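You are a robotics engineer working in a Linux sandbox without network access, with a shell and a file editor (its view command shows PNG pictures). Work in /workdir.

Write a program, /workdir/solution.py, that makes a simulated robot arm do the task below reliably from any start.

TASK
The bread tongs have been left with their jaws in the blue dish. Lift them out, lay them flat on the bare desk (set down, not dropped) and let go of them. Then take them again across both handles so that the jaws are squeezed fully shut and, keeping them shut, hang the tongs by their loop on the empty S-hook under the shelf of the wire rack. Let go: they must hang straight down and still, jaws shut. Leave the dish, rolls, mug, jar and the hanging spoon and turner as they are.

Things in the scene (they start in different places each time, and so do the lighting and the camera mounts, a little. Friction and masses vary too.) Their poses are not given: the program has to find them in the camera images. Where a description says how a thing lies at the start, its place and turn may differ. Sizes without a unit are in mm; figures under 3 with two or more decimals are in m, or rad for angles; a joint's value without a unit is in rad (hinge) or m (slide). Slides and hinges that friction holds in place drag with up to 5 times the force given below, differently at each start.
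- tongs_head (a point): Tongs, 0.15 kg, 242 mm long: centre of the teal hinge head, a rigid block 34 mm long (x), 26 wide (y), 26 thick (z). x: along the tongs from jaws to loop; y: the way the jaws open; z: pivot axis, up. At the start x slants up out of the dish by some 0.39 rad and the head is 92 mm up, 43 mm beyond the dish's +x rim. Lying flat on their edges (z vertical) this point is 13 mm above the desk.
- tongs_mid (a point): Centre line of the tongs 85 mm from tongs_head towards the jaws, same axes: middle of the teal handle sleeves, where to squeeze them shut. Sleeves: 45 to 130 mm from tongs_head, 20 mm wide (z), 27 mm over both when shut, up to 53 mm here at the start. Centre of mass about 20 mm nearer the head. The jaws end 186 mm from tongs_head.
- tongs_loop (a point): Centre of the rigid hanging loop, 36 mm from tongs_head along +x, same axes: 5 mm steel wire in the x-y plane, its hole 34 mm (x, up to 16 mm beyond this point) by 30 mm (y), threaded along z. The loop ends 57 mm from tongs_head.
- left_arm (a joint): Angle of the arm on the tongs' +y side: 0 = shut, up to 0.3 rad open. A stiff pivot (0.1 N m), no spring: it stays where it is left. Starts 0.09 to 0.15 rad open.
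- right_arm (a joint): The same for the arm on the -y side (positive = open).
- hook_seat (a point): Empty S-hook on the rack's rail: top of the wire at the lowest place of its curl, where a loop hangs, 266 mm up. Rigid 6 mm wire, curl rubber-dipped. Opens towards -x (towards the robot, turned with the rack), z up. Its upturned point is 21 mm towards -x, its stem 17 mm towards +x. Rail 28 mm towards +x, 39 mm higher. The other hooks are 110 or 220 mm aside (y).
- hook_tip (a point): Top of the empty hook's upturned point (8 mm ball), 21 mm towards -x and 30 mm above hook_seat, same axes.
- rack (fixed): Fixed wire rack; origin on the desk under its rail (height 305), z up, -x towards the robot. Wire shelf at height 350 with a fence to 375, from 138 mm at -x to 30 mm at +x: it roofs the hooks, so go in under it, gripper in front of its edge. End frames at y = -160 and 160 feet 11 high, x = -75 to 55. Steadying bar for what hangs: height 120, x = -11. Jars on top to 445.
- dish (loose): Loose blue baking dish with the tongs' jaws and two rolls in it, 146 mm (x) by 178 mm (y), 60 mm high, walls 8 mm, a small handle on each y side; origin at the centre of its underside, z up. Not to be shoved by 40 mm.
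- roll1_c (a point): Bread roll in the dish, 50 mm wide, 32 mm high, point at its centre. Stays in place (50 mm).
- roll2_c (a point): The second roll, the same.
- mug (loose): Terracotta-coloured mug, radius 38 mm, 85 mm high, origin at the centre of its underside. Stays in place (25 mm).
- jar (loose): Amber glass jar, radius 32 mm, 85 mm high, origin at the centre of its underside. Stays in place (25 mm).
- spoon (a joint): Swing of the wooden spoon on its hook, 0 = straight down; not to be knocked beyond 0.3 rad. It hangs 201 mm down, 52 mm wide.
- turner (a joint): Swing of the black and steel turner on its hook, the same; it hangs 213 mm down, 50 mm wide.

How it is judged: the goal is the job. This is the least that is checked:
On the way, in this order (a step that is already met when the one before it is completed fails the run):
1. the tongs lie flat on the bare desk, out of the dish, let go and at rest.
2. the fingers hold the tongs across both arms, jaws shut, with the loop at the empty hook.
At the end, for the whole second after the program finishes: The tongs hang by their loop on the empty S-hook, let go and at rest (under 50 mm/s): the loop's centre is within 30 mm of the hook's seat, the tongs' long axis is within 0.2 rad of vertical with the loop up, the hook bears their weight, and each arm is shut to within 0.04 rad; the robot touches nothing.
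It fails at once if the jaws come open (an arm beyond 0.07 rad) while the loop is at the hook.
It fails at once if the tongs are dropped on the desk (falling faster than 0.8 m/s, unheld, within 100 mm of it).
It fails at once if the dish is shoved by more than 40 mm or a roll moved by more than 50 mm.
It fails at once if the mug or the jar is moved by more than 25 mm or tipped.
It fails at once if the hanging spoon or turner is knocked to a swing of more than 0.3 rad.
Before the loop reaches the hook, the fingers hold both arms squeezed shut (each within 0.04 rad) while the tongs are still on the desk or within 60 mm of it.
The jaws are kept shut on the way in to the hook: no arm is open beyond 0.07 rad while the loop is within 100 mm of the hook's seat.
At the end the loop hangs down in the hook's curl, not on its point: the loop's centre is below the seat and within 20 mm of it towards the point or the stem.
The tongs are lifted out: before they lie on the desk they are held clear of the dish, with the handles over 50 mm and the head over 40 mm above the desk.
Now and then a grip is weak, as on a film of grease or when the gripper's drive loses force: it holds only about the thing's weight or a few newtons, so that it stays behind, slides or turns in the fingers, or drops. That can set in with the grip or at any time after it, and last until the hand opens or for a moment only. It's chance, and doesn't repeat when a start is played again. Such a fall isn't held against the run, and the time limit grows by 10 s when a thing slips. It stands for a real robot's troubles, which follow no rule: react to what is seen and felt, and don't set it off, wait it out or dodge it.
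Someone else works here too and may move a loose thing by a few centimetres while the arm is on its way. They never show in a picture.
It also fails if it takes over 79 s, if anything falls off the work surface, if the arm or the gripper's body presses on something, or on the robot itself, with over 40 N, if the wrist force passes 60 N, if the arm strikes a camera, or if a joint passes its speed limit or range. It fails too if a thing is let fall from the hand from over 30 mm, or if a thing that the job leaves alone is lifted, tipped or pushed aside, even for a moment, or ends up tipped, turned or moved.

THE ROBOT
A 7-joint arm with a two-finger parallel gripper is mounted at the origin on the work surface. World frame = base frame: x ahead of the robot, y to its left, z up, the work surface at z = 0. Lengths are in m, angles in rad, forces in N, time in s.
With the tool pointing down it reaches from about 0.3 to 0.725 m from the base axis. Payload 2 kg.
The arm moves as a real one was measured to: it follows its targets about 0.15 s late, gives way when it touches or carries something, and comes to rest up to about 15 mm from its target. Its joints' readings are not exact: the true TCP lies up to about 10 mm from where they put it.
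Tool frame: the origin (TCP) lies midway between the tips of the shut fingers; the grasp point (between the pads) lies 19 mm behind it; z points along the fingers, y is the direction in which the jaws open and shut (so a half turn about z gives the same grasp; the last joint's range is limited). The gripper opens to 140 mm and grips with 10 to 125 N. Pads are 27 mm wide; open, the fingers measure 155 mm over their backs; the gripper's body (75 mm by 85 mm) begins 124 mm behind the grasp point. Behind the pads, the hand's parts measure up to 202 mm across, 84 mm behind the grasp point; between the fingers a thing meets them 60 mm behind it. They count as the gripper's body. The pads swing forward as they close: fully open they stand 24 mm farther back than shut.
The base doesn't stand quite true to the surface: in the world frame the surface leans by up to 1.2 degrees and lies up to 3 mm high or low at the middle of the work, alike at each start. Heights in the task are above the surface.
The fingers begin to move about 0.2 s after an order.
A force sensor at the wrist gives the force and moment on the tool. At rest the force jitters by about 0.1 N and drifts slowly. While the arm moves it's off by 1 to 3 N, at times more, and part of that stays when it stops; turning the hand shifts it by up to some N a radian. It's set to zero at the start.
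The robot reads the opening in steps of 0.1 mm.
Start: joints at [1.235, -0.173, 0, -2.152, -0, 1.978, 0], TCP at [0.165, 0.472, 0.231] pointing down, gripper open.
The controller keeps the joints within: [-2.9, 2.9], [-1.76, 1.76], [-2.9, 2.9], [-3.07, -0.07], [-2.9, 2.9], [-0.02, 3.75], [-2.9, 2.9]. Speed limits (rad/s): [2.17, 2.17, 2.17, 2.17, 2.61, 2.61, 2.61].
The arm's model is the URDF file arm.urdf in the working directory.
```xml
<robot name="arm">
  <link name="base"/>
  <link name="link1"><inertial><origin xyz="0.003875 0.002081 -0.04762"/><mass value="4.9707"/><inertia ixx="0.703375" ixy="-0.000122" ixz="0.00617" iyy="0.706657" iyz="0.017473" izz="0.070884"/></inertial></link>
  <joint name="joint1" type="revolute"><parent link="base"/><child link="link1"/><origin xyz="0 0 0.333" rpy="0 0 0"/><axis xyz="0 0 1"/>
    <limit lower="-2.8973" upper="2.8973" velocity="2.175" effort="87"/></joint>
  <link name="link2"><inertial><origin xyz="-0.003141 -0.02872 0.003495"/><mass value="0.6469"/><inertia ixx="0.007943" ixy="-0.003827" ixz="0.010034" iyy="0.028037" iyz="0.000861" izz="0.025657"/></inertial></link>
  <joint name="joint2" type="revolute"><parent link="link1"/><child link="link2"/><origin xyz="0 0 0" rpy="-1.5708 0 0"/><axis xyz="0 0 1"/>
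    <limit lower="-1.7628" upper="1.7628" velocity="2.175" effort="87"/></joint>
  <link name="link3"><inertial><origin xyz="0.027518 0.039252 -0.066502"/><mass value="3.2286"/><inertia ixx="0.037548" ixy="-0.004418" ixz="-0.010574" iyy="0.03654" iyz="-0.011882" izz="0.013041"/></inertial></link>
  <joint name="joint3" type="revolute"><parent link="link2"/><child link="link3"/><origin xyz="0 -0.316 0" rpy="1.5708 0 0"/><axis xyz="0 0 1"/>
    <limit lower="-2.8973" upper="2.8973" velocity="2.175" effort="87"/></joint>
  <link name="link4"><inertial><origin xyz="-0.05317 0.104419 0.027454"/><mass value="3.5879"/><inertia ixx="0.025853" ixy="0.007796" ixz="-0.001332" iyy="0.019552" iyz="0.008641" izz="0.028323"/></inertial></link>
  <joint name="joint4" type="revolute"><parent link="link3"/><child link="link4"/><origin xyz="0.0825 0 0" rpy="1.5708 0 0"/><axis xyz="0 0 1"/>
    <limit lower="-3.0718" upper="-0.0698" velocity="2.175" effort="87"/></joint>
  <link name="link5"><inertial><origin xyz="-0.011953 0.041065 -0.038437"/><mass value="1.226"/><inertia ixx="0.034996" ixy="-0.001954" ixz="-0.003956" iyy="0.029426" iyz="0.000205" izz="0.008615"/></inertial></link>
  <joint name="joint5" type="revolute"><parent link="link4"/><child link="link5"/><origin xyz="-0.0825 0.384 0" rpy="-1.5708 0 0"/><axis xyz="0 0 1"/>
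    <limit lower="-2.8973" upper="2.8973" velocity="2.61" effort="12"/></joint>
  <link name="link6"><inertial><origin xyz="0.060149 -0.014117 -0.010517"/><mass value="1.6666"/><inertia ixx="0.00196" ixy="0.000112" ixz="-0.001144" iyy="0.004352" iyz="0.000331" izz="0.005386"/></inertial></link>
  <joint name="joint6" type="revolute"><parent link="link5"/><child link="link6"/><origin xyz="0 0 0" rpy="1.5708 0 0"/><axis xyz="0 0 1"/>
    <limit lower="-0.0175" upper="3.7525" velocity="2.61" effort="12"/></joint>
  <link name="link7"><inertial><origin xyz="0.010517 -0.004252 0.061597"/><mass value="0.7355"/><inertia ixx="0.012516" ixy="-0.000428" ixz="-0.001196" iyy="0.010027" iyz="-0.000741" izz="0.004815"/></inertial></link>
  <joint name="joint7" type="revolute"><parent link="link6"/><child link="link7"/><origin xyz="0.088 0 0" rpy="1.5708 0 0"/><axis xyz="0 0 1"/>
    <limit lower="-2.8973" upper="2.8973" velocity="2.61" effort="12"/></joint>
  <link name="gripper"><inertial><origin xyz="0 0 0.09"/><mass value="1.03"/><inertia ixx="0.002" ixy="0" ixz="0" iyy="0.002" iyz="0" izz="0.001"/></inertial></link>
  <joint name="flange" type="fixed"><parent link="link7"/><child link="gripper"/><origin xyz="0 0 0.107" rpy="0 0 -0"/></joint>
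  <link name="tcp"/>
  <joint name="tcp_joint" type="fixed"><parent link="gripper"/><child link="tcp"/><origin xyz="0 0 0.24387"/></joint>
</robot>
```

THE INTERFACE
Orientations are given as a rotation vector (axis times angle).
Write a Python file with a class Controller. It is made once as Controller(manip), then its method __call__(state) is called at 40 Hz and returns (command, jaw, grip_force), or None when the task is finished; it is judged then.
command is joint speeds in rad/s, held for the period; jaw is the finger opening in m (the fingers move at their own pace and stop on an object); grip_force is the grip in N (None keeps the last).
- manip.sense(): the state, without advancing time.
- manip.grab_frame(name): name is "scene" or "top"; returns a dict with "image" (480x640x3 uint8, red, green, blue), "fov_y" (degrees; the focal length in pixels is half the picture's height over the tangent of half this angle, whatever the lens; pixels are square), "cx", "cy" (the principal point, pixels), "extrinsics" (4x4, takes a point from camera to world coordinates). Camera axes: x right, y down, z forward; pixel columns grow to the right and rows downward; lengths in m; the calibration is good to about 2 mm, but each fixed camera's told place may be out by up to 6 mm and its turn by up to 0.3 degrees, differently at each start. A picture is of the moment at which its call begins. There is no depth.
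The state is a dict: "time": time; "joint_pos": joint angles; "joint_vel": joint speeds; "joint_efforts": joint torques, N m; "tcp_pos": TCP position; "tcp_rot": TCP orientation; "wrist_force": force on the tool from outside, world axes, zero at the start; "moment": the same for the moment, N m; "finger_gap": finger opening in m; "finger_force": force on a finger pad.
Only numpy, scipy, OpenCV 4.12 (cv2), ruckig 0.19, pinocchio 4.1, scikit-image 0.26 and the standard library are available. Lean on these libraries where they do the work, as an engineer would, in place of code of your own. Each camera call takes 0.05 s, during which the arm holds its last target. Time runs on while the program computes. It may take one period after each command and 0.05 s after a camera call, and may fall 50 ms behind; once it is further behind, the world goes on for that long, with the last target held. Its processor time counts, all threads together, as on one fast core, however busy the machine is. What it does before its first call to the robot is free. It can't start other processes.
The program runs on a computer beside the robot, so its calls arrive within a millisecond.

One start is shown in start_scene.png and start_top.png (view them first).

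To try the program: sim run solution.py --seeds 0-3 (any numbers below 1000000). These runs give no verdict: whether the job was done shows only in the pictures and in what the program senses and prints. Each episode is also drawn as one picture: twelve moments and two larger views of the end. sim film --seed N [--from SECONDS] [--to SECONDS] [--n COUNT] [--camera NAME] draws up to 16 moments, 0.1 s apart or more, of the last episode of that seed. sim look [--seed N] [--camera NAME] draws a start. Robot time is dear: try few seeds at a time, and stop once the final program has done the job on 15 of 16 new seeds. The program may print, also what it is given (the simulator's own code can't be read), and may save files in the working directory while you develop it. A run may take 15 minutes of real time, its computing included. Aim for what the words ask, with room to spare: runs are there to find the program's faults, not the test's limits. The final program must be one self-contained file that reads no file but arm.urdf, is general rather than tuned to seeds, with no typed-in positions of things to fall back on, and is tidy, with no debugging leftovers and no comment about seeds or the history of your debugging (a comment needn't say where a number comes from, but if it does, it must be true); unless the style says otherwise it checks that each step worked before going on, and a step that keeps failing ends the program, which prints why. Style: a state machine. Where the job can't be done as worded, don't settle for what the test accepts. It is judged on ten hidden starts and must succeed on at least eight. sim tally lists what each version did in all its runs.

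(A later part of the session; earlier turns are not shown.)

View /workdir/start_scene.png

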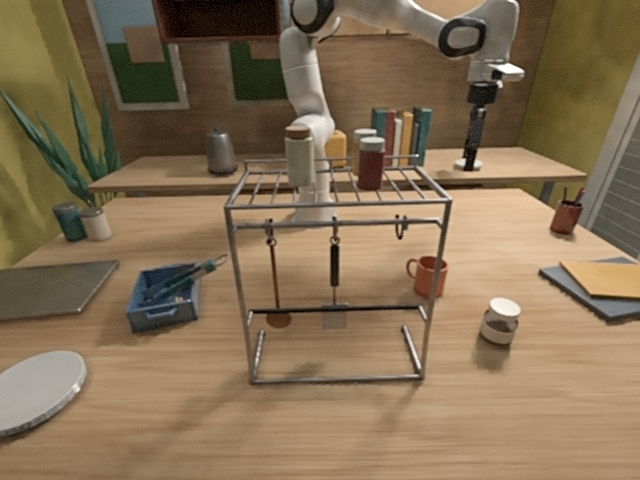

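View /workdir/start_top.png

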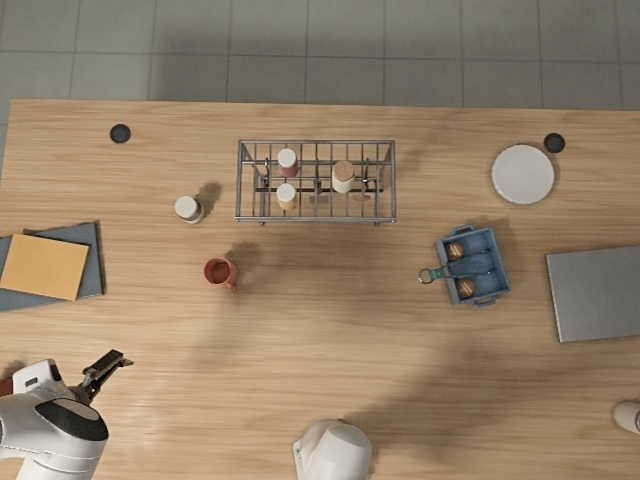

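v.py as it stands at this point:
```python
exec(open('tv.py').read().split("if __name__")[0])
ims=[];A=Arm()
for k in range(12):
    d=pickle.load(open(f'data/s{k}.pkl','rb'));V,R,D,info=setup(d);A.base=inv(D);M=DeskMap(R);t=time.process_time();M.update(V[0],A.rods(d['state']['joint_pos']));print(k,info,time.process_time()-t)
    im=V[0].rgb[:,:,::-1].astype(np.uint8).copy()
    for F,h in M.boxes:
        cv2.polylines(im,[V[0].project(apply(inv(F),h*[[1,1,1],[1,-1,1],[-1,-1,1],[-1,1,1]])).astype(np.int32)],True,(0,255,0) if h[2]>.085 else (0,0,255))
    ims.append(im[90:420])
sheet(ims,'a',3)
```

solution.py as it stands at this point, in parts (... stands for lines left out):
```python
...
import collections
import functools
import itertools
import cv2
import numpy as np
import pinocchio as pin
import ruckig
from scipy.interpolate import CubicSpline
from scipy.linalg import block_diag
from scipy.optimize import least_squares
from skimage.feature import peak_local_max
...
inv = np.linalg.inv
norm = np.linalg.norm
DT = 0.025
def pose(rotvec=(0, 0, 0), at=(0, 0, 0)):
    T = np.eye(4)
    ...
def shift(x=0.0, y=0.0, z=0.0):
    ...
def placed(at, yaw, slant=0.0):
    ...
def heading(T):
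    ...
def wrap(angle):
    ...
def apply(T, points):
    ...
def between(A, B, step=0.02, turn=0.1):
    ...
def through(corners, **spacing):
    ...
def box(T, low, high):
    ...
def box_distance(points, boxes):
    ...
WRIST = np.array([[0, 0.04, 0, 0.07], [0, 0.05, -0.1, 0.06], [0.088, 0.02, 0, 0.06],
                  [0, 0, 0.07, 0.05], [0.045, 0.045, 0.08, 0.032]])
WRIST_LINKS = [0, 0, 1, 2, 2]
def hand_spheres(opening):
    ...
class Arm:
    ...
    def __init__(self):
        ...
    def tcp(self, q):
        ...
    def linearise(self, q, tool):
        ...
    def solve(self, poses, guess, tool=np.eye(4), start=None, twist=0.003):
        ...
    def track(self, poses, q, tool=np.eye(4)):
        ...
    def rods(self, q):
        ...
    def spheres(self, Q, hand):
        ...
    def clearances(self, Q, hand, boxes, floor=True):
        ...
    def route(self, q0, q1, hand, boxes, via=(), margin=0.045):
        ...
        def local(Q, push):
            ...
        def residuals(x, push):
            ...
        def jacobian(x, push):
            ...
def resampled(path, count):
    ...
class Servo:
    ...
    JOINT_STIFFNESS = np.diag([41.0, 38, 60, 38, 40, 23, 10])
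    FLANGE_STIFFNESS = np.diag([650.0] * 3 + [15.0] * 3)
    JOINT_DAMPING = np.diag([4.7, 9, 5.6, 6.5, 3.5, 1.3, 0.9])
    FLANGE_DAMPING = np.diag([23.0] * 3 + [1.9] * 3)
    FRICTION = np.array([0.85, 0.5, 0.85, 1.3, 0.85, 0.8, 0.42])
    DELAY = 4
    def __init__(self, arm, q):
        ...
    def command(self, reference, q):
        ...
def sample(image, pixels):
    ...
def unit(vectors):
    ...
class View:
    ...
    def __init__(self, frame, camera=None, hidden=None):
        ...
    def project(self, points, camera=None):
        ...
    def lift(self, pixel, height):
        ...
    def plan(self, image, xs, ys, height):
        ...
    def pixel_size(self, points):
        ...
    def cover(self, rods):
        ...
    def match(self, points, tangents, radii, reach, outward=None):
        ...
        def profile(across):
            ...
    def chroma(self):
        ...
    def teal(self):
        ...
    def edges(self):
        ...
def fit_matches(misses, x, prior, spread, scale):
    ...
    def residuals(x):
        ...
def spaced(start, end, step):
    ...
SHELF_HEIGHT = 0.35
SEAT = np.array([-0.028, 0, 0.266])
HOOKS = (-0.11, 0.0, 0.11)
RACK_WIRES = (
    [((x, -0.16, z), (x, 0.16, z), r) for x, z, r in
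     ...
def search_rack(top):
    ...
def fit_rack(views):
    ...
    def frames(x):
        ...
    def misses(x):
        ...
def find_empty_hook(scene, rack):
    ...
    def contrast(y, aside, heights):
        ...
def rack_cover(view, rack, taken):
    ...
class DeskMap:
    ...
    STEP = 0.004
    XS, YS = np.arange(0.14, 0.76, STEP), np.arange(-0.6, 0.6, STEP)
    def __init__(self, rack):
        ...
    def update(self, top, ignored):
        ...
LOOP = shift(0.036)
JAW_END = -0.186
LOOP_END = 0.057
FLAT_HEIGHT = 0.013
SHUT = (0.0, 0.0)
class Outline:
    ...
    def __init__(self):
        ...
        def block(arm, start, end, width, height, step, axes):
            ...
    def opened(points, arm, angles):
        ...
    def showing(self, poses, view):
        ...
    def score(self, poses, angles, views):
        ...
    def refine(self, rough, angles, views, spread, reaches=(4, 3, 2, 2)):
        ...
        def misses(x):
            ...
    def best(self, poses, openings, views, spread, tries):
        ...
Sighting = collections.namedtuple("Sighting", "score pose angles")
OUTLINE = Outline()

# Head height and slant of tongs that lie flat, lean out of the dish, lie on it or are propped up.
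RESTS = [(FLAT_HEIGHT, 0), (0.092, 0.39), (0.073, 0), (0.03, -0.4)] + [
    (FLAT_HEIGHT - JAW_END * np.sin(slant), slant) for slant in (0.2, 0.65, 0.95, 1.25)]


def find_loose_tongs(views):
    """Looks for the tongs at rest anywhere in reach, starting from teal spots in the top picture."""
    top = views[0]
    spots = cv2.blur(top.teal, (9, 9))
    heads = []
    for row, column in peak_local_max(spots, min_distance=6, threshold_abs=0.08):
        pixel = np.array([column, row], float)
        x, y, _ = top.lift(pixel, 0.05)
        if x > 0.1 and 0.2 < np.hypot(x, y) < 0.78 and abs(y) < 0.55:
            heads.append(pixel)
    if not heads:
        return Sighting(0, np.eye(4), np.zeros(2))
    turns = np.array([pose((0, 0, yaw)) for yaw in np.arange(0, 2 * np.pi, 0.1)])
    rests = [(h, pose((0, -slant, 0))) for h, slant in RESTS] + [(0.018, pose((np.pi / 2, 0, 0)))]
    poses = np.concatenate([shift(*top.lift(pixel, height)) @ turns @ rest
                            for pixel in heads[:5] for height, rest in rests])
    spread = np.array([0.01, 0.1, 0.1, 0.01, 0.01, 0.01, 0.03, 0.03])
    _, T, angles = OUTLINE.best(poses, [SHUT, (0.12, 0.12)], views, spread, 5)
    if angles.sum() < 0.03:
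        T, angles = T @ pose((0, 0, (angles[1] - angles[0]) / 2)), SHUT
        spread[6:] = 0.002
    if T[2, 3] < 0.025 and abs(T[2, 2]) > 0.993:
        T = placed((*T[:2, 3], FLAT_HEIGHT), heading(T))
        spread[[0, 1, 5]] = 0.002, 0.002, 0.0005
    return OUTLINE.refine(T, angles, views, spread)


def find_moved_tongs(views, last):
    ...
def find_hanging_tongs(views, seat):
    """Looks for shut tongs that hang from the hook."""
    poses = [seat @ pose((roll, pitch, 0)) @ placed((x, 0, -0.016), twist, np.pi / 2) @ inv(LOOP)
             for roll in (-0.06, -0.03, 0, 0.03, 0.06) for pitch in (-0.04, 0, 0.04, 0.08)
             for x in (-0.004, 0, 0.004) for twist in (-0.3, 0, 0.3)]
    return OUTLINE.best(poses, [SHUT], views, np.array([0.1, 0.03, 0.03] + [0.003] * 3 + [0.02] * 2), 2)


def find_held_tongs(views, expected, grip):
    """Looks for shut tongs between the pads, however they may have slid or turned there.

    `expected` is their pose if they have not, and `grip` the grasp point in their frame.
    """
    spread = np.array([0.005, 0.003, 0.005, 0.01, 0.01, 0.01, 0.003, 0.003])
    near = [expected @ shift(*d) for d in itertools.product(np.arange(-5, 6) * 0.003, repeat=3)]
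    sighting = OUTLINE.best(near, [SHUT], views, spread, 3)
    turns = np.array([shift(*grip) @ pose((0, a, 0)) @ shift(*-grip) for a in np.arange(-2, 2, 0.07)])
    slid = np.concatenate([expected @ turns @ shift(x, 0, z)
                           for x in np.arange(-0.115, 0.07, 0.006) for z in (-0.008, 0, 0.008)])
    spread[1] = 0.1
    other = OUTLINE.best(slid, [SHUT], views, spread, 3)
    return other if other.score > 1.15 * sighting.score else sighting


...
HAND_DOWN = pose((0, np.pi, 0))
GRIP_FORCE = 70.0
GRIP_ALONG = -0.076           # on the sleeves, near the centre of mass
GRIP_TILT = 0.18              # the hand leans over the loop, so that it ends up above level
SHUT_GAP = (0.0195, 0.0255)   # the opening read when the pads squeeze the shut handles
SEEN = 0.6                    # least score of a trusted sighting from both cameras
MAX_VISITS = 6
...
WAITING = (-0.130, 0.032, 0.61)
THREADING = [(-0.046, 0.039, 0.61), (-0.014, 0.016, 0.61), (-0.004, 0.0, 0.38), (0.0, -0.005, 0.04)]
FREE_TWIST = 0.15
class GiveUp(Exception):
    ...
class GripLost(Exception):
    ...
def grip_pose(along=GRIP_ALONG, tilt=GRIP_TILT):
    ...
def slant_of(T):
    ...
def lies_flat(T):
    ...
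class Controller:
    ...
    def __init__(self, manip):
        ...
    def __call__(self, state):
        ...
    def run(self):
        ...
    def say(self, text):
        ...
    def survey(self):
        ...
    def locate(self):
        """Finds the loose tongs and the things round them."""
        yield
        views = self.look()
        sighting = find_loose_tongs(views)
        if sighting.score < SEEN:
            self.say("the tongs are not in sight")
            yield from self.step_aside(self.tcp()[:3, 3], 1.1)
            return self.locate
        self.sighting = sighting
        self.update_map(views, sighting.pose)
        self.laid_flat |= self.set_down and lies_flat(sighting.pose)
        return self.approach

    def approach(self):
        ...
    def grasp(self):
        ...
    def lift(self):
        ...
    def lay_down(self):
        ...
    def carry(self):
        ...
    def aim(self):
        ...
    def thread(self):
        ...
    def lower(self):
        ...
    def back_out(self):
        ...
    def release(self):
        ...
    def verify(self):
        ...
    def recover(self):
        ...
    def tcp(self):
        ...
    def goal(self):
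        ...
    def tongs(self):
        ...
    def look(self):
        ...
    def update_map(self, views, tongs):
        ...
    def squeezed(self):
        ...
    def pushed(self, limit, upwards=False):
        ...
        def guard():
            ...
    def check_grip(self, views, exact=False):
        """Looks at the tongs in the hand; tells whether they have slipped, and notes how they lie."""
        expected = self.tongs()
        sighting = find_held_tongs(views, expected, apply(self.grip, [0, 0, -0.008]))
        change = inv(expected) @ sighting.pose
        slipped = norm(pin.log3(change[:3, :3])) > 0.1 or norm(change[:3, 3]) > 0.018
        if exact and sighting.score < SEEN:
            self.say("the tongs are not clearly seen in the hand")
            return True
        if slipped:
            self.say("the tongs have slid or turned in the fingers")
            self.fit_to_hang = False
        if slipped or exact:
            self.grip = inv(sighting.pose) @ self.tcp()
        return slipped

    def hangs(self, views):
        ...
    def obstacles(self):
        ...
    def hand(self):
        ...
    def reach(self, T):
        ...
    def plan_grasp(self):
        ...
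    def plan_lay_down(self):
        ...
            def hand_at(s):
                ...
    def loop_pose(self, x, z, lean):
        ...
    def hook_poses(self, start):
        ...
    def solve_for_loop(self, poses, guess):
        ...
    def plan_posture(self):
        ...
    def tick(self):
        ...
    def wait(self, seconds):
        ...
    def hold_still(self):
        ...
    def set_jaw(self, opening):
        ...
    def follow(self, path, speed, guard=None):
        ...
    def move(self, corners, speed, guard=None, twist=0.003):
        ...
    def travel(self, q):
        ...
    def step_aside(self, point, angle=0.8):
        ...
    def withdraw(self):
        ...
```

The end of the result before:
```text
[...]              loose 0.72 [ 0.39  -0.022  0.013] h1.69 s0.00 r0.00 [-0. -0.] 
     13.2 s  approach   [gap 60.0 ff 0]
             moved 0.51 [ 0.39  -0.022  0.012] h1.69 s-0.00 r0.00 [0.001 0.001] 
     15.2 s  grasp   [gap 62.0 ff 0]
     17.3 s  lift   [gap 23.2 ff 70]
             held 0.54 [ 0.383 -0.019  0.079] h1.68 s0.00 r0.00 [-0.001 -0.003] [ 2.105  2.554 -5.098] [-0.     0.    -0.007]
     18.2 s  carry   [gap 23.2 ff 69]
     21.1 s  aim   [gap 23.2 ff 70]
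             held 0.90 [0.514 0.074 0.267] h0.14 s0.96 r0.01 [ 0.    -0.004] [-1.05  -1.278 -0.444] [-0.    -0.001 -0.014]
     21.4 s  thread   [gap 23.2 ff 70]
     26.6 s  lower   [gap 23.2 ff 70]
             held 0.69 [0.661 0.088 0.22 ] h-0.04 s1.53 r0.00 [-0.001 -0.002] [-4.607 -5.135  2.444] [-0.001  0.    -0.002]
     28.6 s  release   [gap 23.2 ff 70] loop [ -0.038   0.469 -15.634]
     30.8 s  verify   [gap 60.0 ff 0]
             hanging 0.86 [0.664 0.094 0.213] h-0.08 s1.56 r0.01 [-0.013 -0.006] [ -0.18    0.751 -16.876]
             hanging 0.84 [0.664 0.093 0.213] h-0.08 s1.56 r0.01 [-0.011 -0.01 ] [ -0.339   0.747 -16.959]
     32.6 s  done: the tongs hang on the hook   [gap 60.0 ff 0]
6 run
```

```bash
cd /workdir; cat > v.py <<'E'
exec(open('an.py').read())
import os
ims=[]
for n in sorted(os.listdir('log')):
    if n[0]!='r': continue
    log,sh,me=load(n);o=[n]
    def hd(V,s): return [round(float(sample(v.teal,v.project(apply(s.pose,OUTLINE.teal[:6]))).mean()),2) for v in V]
    for s in sh:
        V=views(s,me)
        if s[0]=='find_loose_tongs': r=Sighting(*s[3]);o.append(f'T {r.score:.2f} {hd(V,r)}')
    held=[s for s in sh if s[0]=='find_held_tongs']
    for s in held[1:3]:
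        V=views(s,me);r=find_loose_tongs(V);o.append(f'F {r.score:.2f} {hd(V,r)}')
    V=views(held[3],me);r=find_hanging_tongs(V,me['seat']);o.append(f'| nohang {r.score:.2f} {hd(V,r)}')
    V=views(sh[-1],me);r=Sighting(*sh[-1][3]);o.append(f'hang {r.score:.2f} {hd(V,r)}');ims.append(draw(V,r,n,3,110))
    r=find_loose_tongs(V);o.append(f'F {r.score:.2f} {hd(V,r)}')
    print(*o)
sheet(ims,'a',5)
trace('r664_92',10.2,11.8,2)
E
OMP_NUM_THREADS=1 python v.py
```

View /workdir/pics/a.png

```text
r607_-66 T 1.02 [0.99, 0.99] T 1.00 [0.92, 0.84] F 0.51 [0.31, 0.42] F 0.50 [0.32, 0.46] | nohang 0.05 [0.0, 0.0] hang 0.99 [0.62, 0.6] F 0.74 [0.46, 0.0]
r612_145 T 1.04 [0.99, 0.97] T 0.96 [0.82, 1.0] F 0.53 [0.55, 0.42] F 0.80 [0.32, 0.99] | nohang 0.12 [0.0, 0.0] hang 0.86 [0.86, 0.96] F 0.54 [0.82, 0.0]
r625_3 T 0.87 [0.73, 0.26] T 0.75 [0.51, 0.23] F 0.31 [0.2, 0.0] F 0.29 [0.2, 0.05] | nohang 0.05 [0.0, 0.0] hang 0.90 [0.46, 0.17] F 0.69 [0.22, 0.0]
r630_209 T 1.02 [1.0, 0.78] T 0.87 [0.93, 0.53] F 0.43 [0.3, 0.04] F 0.43 [0.34, 0.03] | nohang 0.12 [0.01, 0.0] hang 0.53 [0.56, 0.24] F 0.44 [0.25, 0.0]
r642_70 T 0.95 [1.0, 0.66] T 0.80 [0.97, 0.42] F 0.33 [0.34, 0.07] F 0.37 [0.25, 0.24] | nohang 0.04 [0.0, 0.0] hang 0.97 [0.96, 0.25] F 0.56 [0.64, 0.0]
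r650_82 T 0.99 [0.99, 0.99] T 0.77 [0.97, 0.03] F 0.43 [0.32, 0.05] F 0.61 [0.67, 0.07] | nohang 0.03 [0.0, 0.0] hang 0.95 [0.66, 0.67] F 0.68 [0.43, 0.0]
r663_-81 T 0.95 [1.0, 0.56] T 0.80 [0.95, 0.22] F 0.31 [0.19, 0.0] F 0.33 [0.2, 0.01] | nohang 0.01 [0.0, 0.0] hang 0.78 [0.89, 0.55] F 0.46 [0.2, 0.0]
r664_92 T 0.88 [1.0, 0.6] T 0.72 [0.98, 0.03] F 0.38 [0.36, 0.0] F 0.33 [0.29, 0.01] | nohang 0.02 [0.0, 0.0] hang 0.84 [0.82, 0.22] F 0.56 [0.42, 0.0]
r665_125 T 1.05 [1.0, 0.98] T 0.97 [0.96, 0.11] F 0.47 [0.3, 0.25] F 0.49 [0.29, 0.29] | nohang 0.03 [0.0, 0.0] hang 0.80 [0.89, 0.91] F 0.47 [0.66, 0.0]
10.20 lay_down  [402.5  11.8  21. ] [ 2.5 -0.2  0.9] [ 1.5  2.9 -1.5] [ 0.59 -0.    0.02] 23.4 68.8
10.25 lay_down  [401.6  11.8  20.4] [ 1.6 -0.2  1.2] [ 2.   3.2 -1.2] [ 0.61 -0.01 -0.  ] 23.4 68.8
10.30 lay_down  [400.7  11.7  19.7] [ 0.7 -0.3  1.5] [ 1.6  3.5 -1.2] [ 0.63  0.02 -0.  ] 23.4 68.8
10.35 lay_down  [399.8  11.7  18.8] [-0.2 -0.4  1.6] [ 1.7  3.3 -1.8] [ 0.62  0.05 -0.01] 23.4 68.8
10.40 lay_down  [399.2  11.6  17.9] [-0.8 -0.5  1.7] [ 1.5  3.6 -1.6] [ 0.59  0.01 -0.01] 23.4 68.8
10.45 lay_down  [398.6  11.5  16.8] [-1.4 -0.5  1.6] [ 1.3  2.9 -1.6] [0.6  0.02 0.01] 23.4 68.8
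10.50 lay_down  [398.3  11.6  15.7] [-1.7 -0.4  1.5] [ 1.   3.3 -2. ] [0.62 0.02 0.  ] 23.4 68.8
10.55 lay_down  [398.3  11.9  14.4] [-1.7 -0.1  1.2] [ 1.2  3.2 -1.9] [ 0.61  0.01 -0.  ] 23.4 68.8
10.60 lay_down  [398.5 -99.8   7.4] [0. 0. 0.] [-0.1  2.9  6.8] [-0.05  0.61 -0.1 ] 23.4 74.2
10.65 lay_down  [398.7 -99.9   7.3] [ 0.3 -0.1 -0. ] [-4.3  6.   9.8] [ 1.03  1.95 -0.31] 23.4 75.5
10.70 lay_down  [398.8 -99.9   7.4] [ 0.3 -0.1  0. ] [-3.4  5.8  8.4] [ 1.03  1.8  -0.26] 23.4 75.1
10.75 lay_down  [ 398.8 -100.     7.5] [ 0.3 -0.2  0.2] [-1.2  4.4  3.2] [ 0.87  1.01 -0.15] 23.4 72.0
10.80 lay_down  [ 398.8 -100.     7.5] [ 0.3 -0.2  0.2] [-1.2  4.4  3.3] [ 0.85  1.   -0.15] 23.4 72.1
10.85 lay_down  [ 398.8 -100.     7.5] [ 0.3 -0.2  0.2] [1.5 3.2 0.1] [ 0.56  0.01 -0.01] 33.4 0.0
10.90 lay_down  [ 398.8 -100.     7.5] [ 0.3 -0.2  0.2] [ 1.6  2.9 -0.6] [0.54 0.03 0.  ] 45.8 0.0
10.95 lay_down  [ 398.8 -100.     7.5] [ 0.3 -0.2  0.2] [ 1.3  2.9 -0.2] [0.53 0.05 0.  ] 57.9 0.0
11.00 lay_down  [ 398.8 -100.     7.5] [ 0.3 -0.2  0.2] [1.9 3.2 0.1] [ 0.55 -0.03  0.  ] 59.9 0.0
11.05 lay_down  [ 398.8 -100.     7.5] [ 0.3 -0.2  0.2] [1.9 3.2 0. ] [ 0.55 -0.03  0.01] 60.0 0.0
11.10 lay_down  [ 398.8 -100.     7.5] [ 0.3 -0.2  0.2] [ 1.5  3.1 -0.4] [0.55 0.01 0.  ] 60.0 0.0
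11.15 lay_down  [ 398.8 -100.     7.5] [ 0.3 -0.2  0.2] [ 1.5  3.3 -0.3] [ 0.54  0.01 -0.01] 60.0 0.0
11.20 lay_down  [ 398.8 -100.     7.5] [ 0.3 -0.2  0.2] [ 1.6  3.3 -0.2] [ 0.55 -0.01  0.01] 60.0 0.0
11.25 lay_down  [ 398.8 -100.     7.5] [ 0.3 -0.2  0.2] [ 1.7  3.3 -0.1] [ 0.55  0.   -0.  ] 60.0 0.0
11.30 lay_down  [ 398.8 -100.     7.6] [ 0.4 -0.2 -0.2] [ 1.6  3.3 -0.6] [ 0.55  0.04 -0.  ] 60.0 0.0
11.35 lay_down  [ 399.1 -100.     8.2] [ 0.7 -0.2 -1.2] [ 1.5  2.8 -1.6] [ 0.57  0.02 -0.  ] 60.0 0.0
11.40 lay_down  [399.6 -99.9  10.5] [ 1.1 -0.2 -2.6] [ 1.3  2.9 -2.7] [ 0.6   0.04 -0.01] 60.0 0.0
11.45 lay_down  [ 400.3 -100.    15.2] [ 1.8 -0.2 -3.7] [ 1.2  3.4 -2.6] [0.56 0.01 0.01] 60.0 0.0
11.50 lay_down  [401.  -99.9  22.4] [ 2.5 -0.2 -3.7] [ 2.6  2.9 -1.7] [ 0.56 -0.03  0.01] 60.0 0.0
11.55 lay_down  [401.3 -99.8  31.2] [ 2.9 -0.  -2.8] [ 2.2  3.3 -0.9] [ 0.55 -0.06  0.01] 60.0 0.0
11.60 lay_down  [401.2 -99.7  40.8] [ 2.8  0.1 -0.9] [2.6 3.8 0.9] [ 0.54 -0.06  0.01] 60.0 0.0
11.65 lay_down  [400.6 -99.5  49.9] [2.1 0.3 1.5] [ 2.4  3.1 -0. ] [ 0.51 -0.04  0.02] 60.0 0.0
11.70 lay_down  [399.6 -99.5  57.3] [1.1 0.3 3.9] [0.8 2.9 1.2] [ 0.51  0.06 -0.01] 60.0 0.0
11.75 lay_down  [398.6 -99.7  62.4] [0.2 0.1 6.2] [1.2 3.5 2. ] [ 0.5   0.06 -0.01] 60.0 0.0
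11.80 lay_down  [ 398.3 -100.1   64.7] [-0.2 -0.3  7.5] [1.5 2.4 2. ] [0.43 0.01 0.01] 60.0 0.0
```

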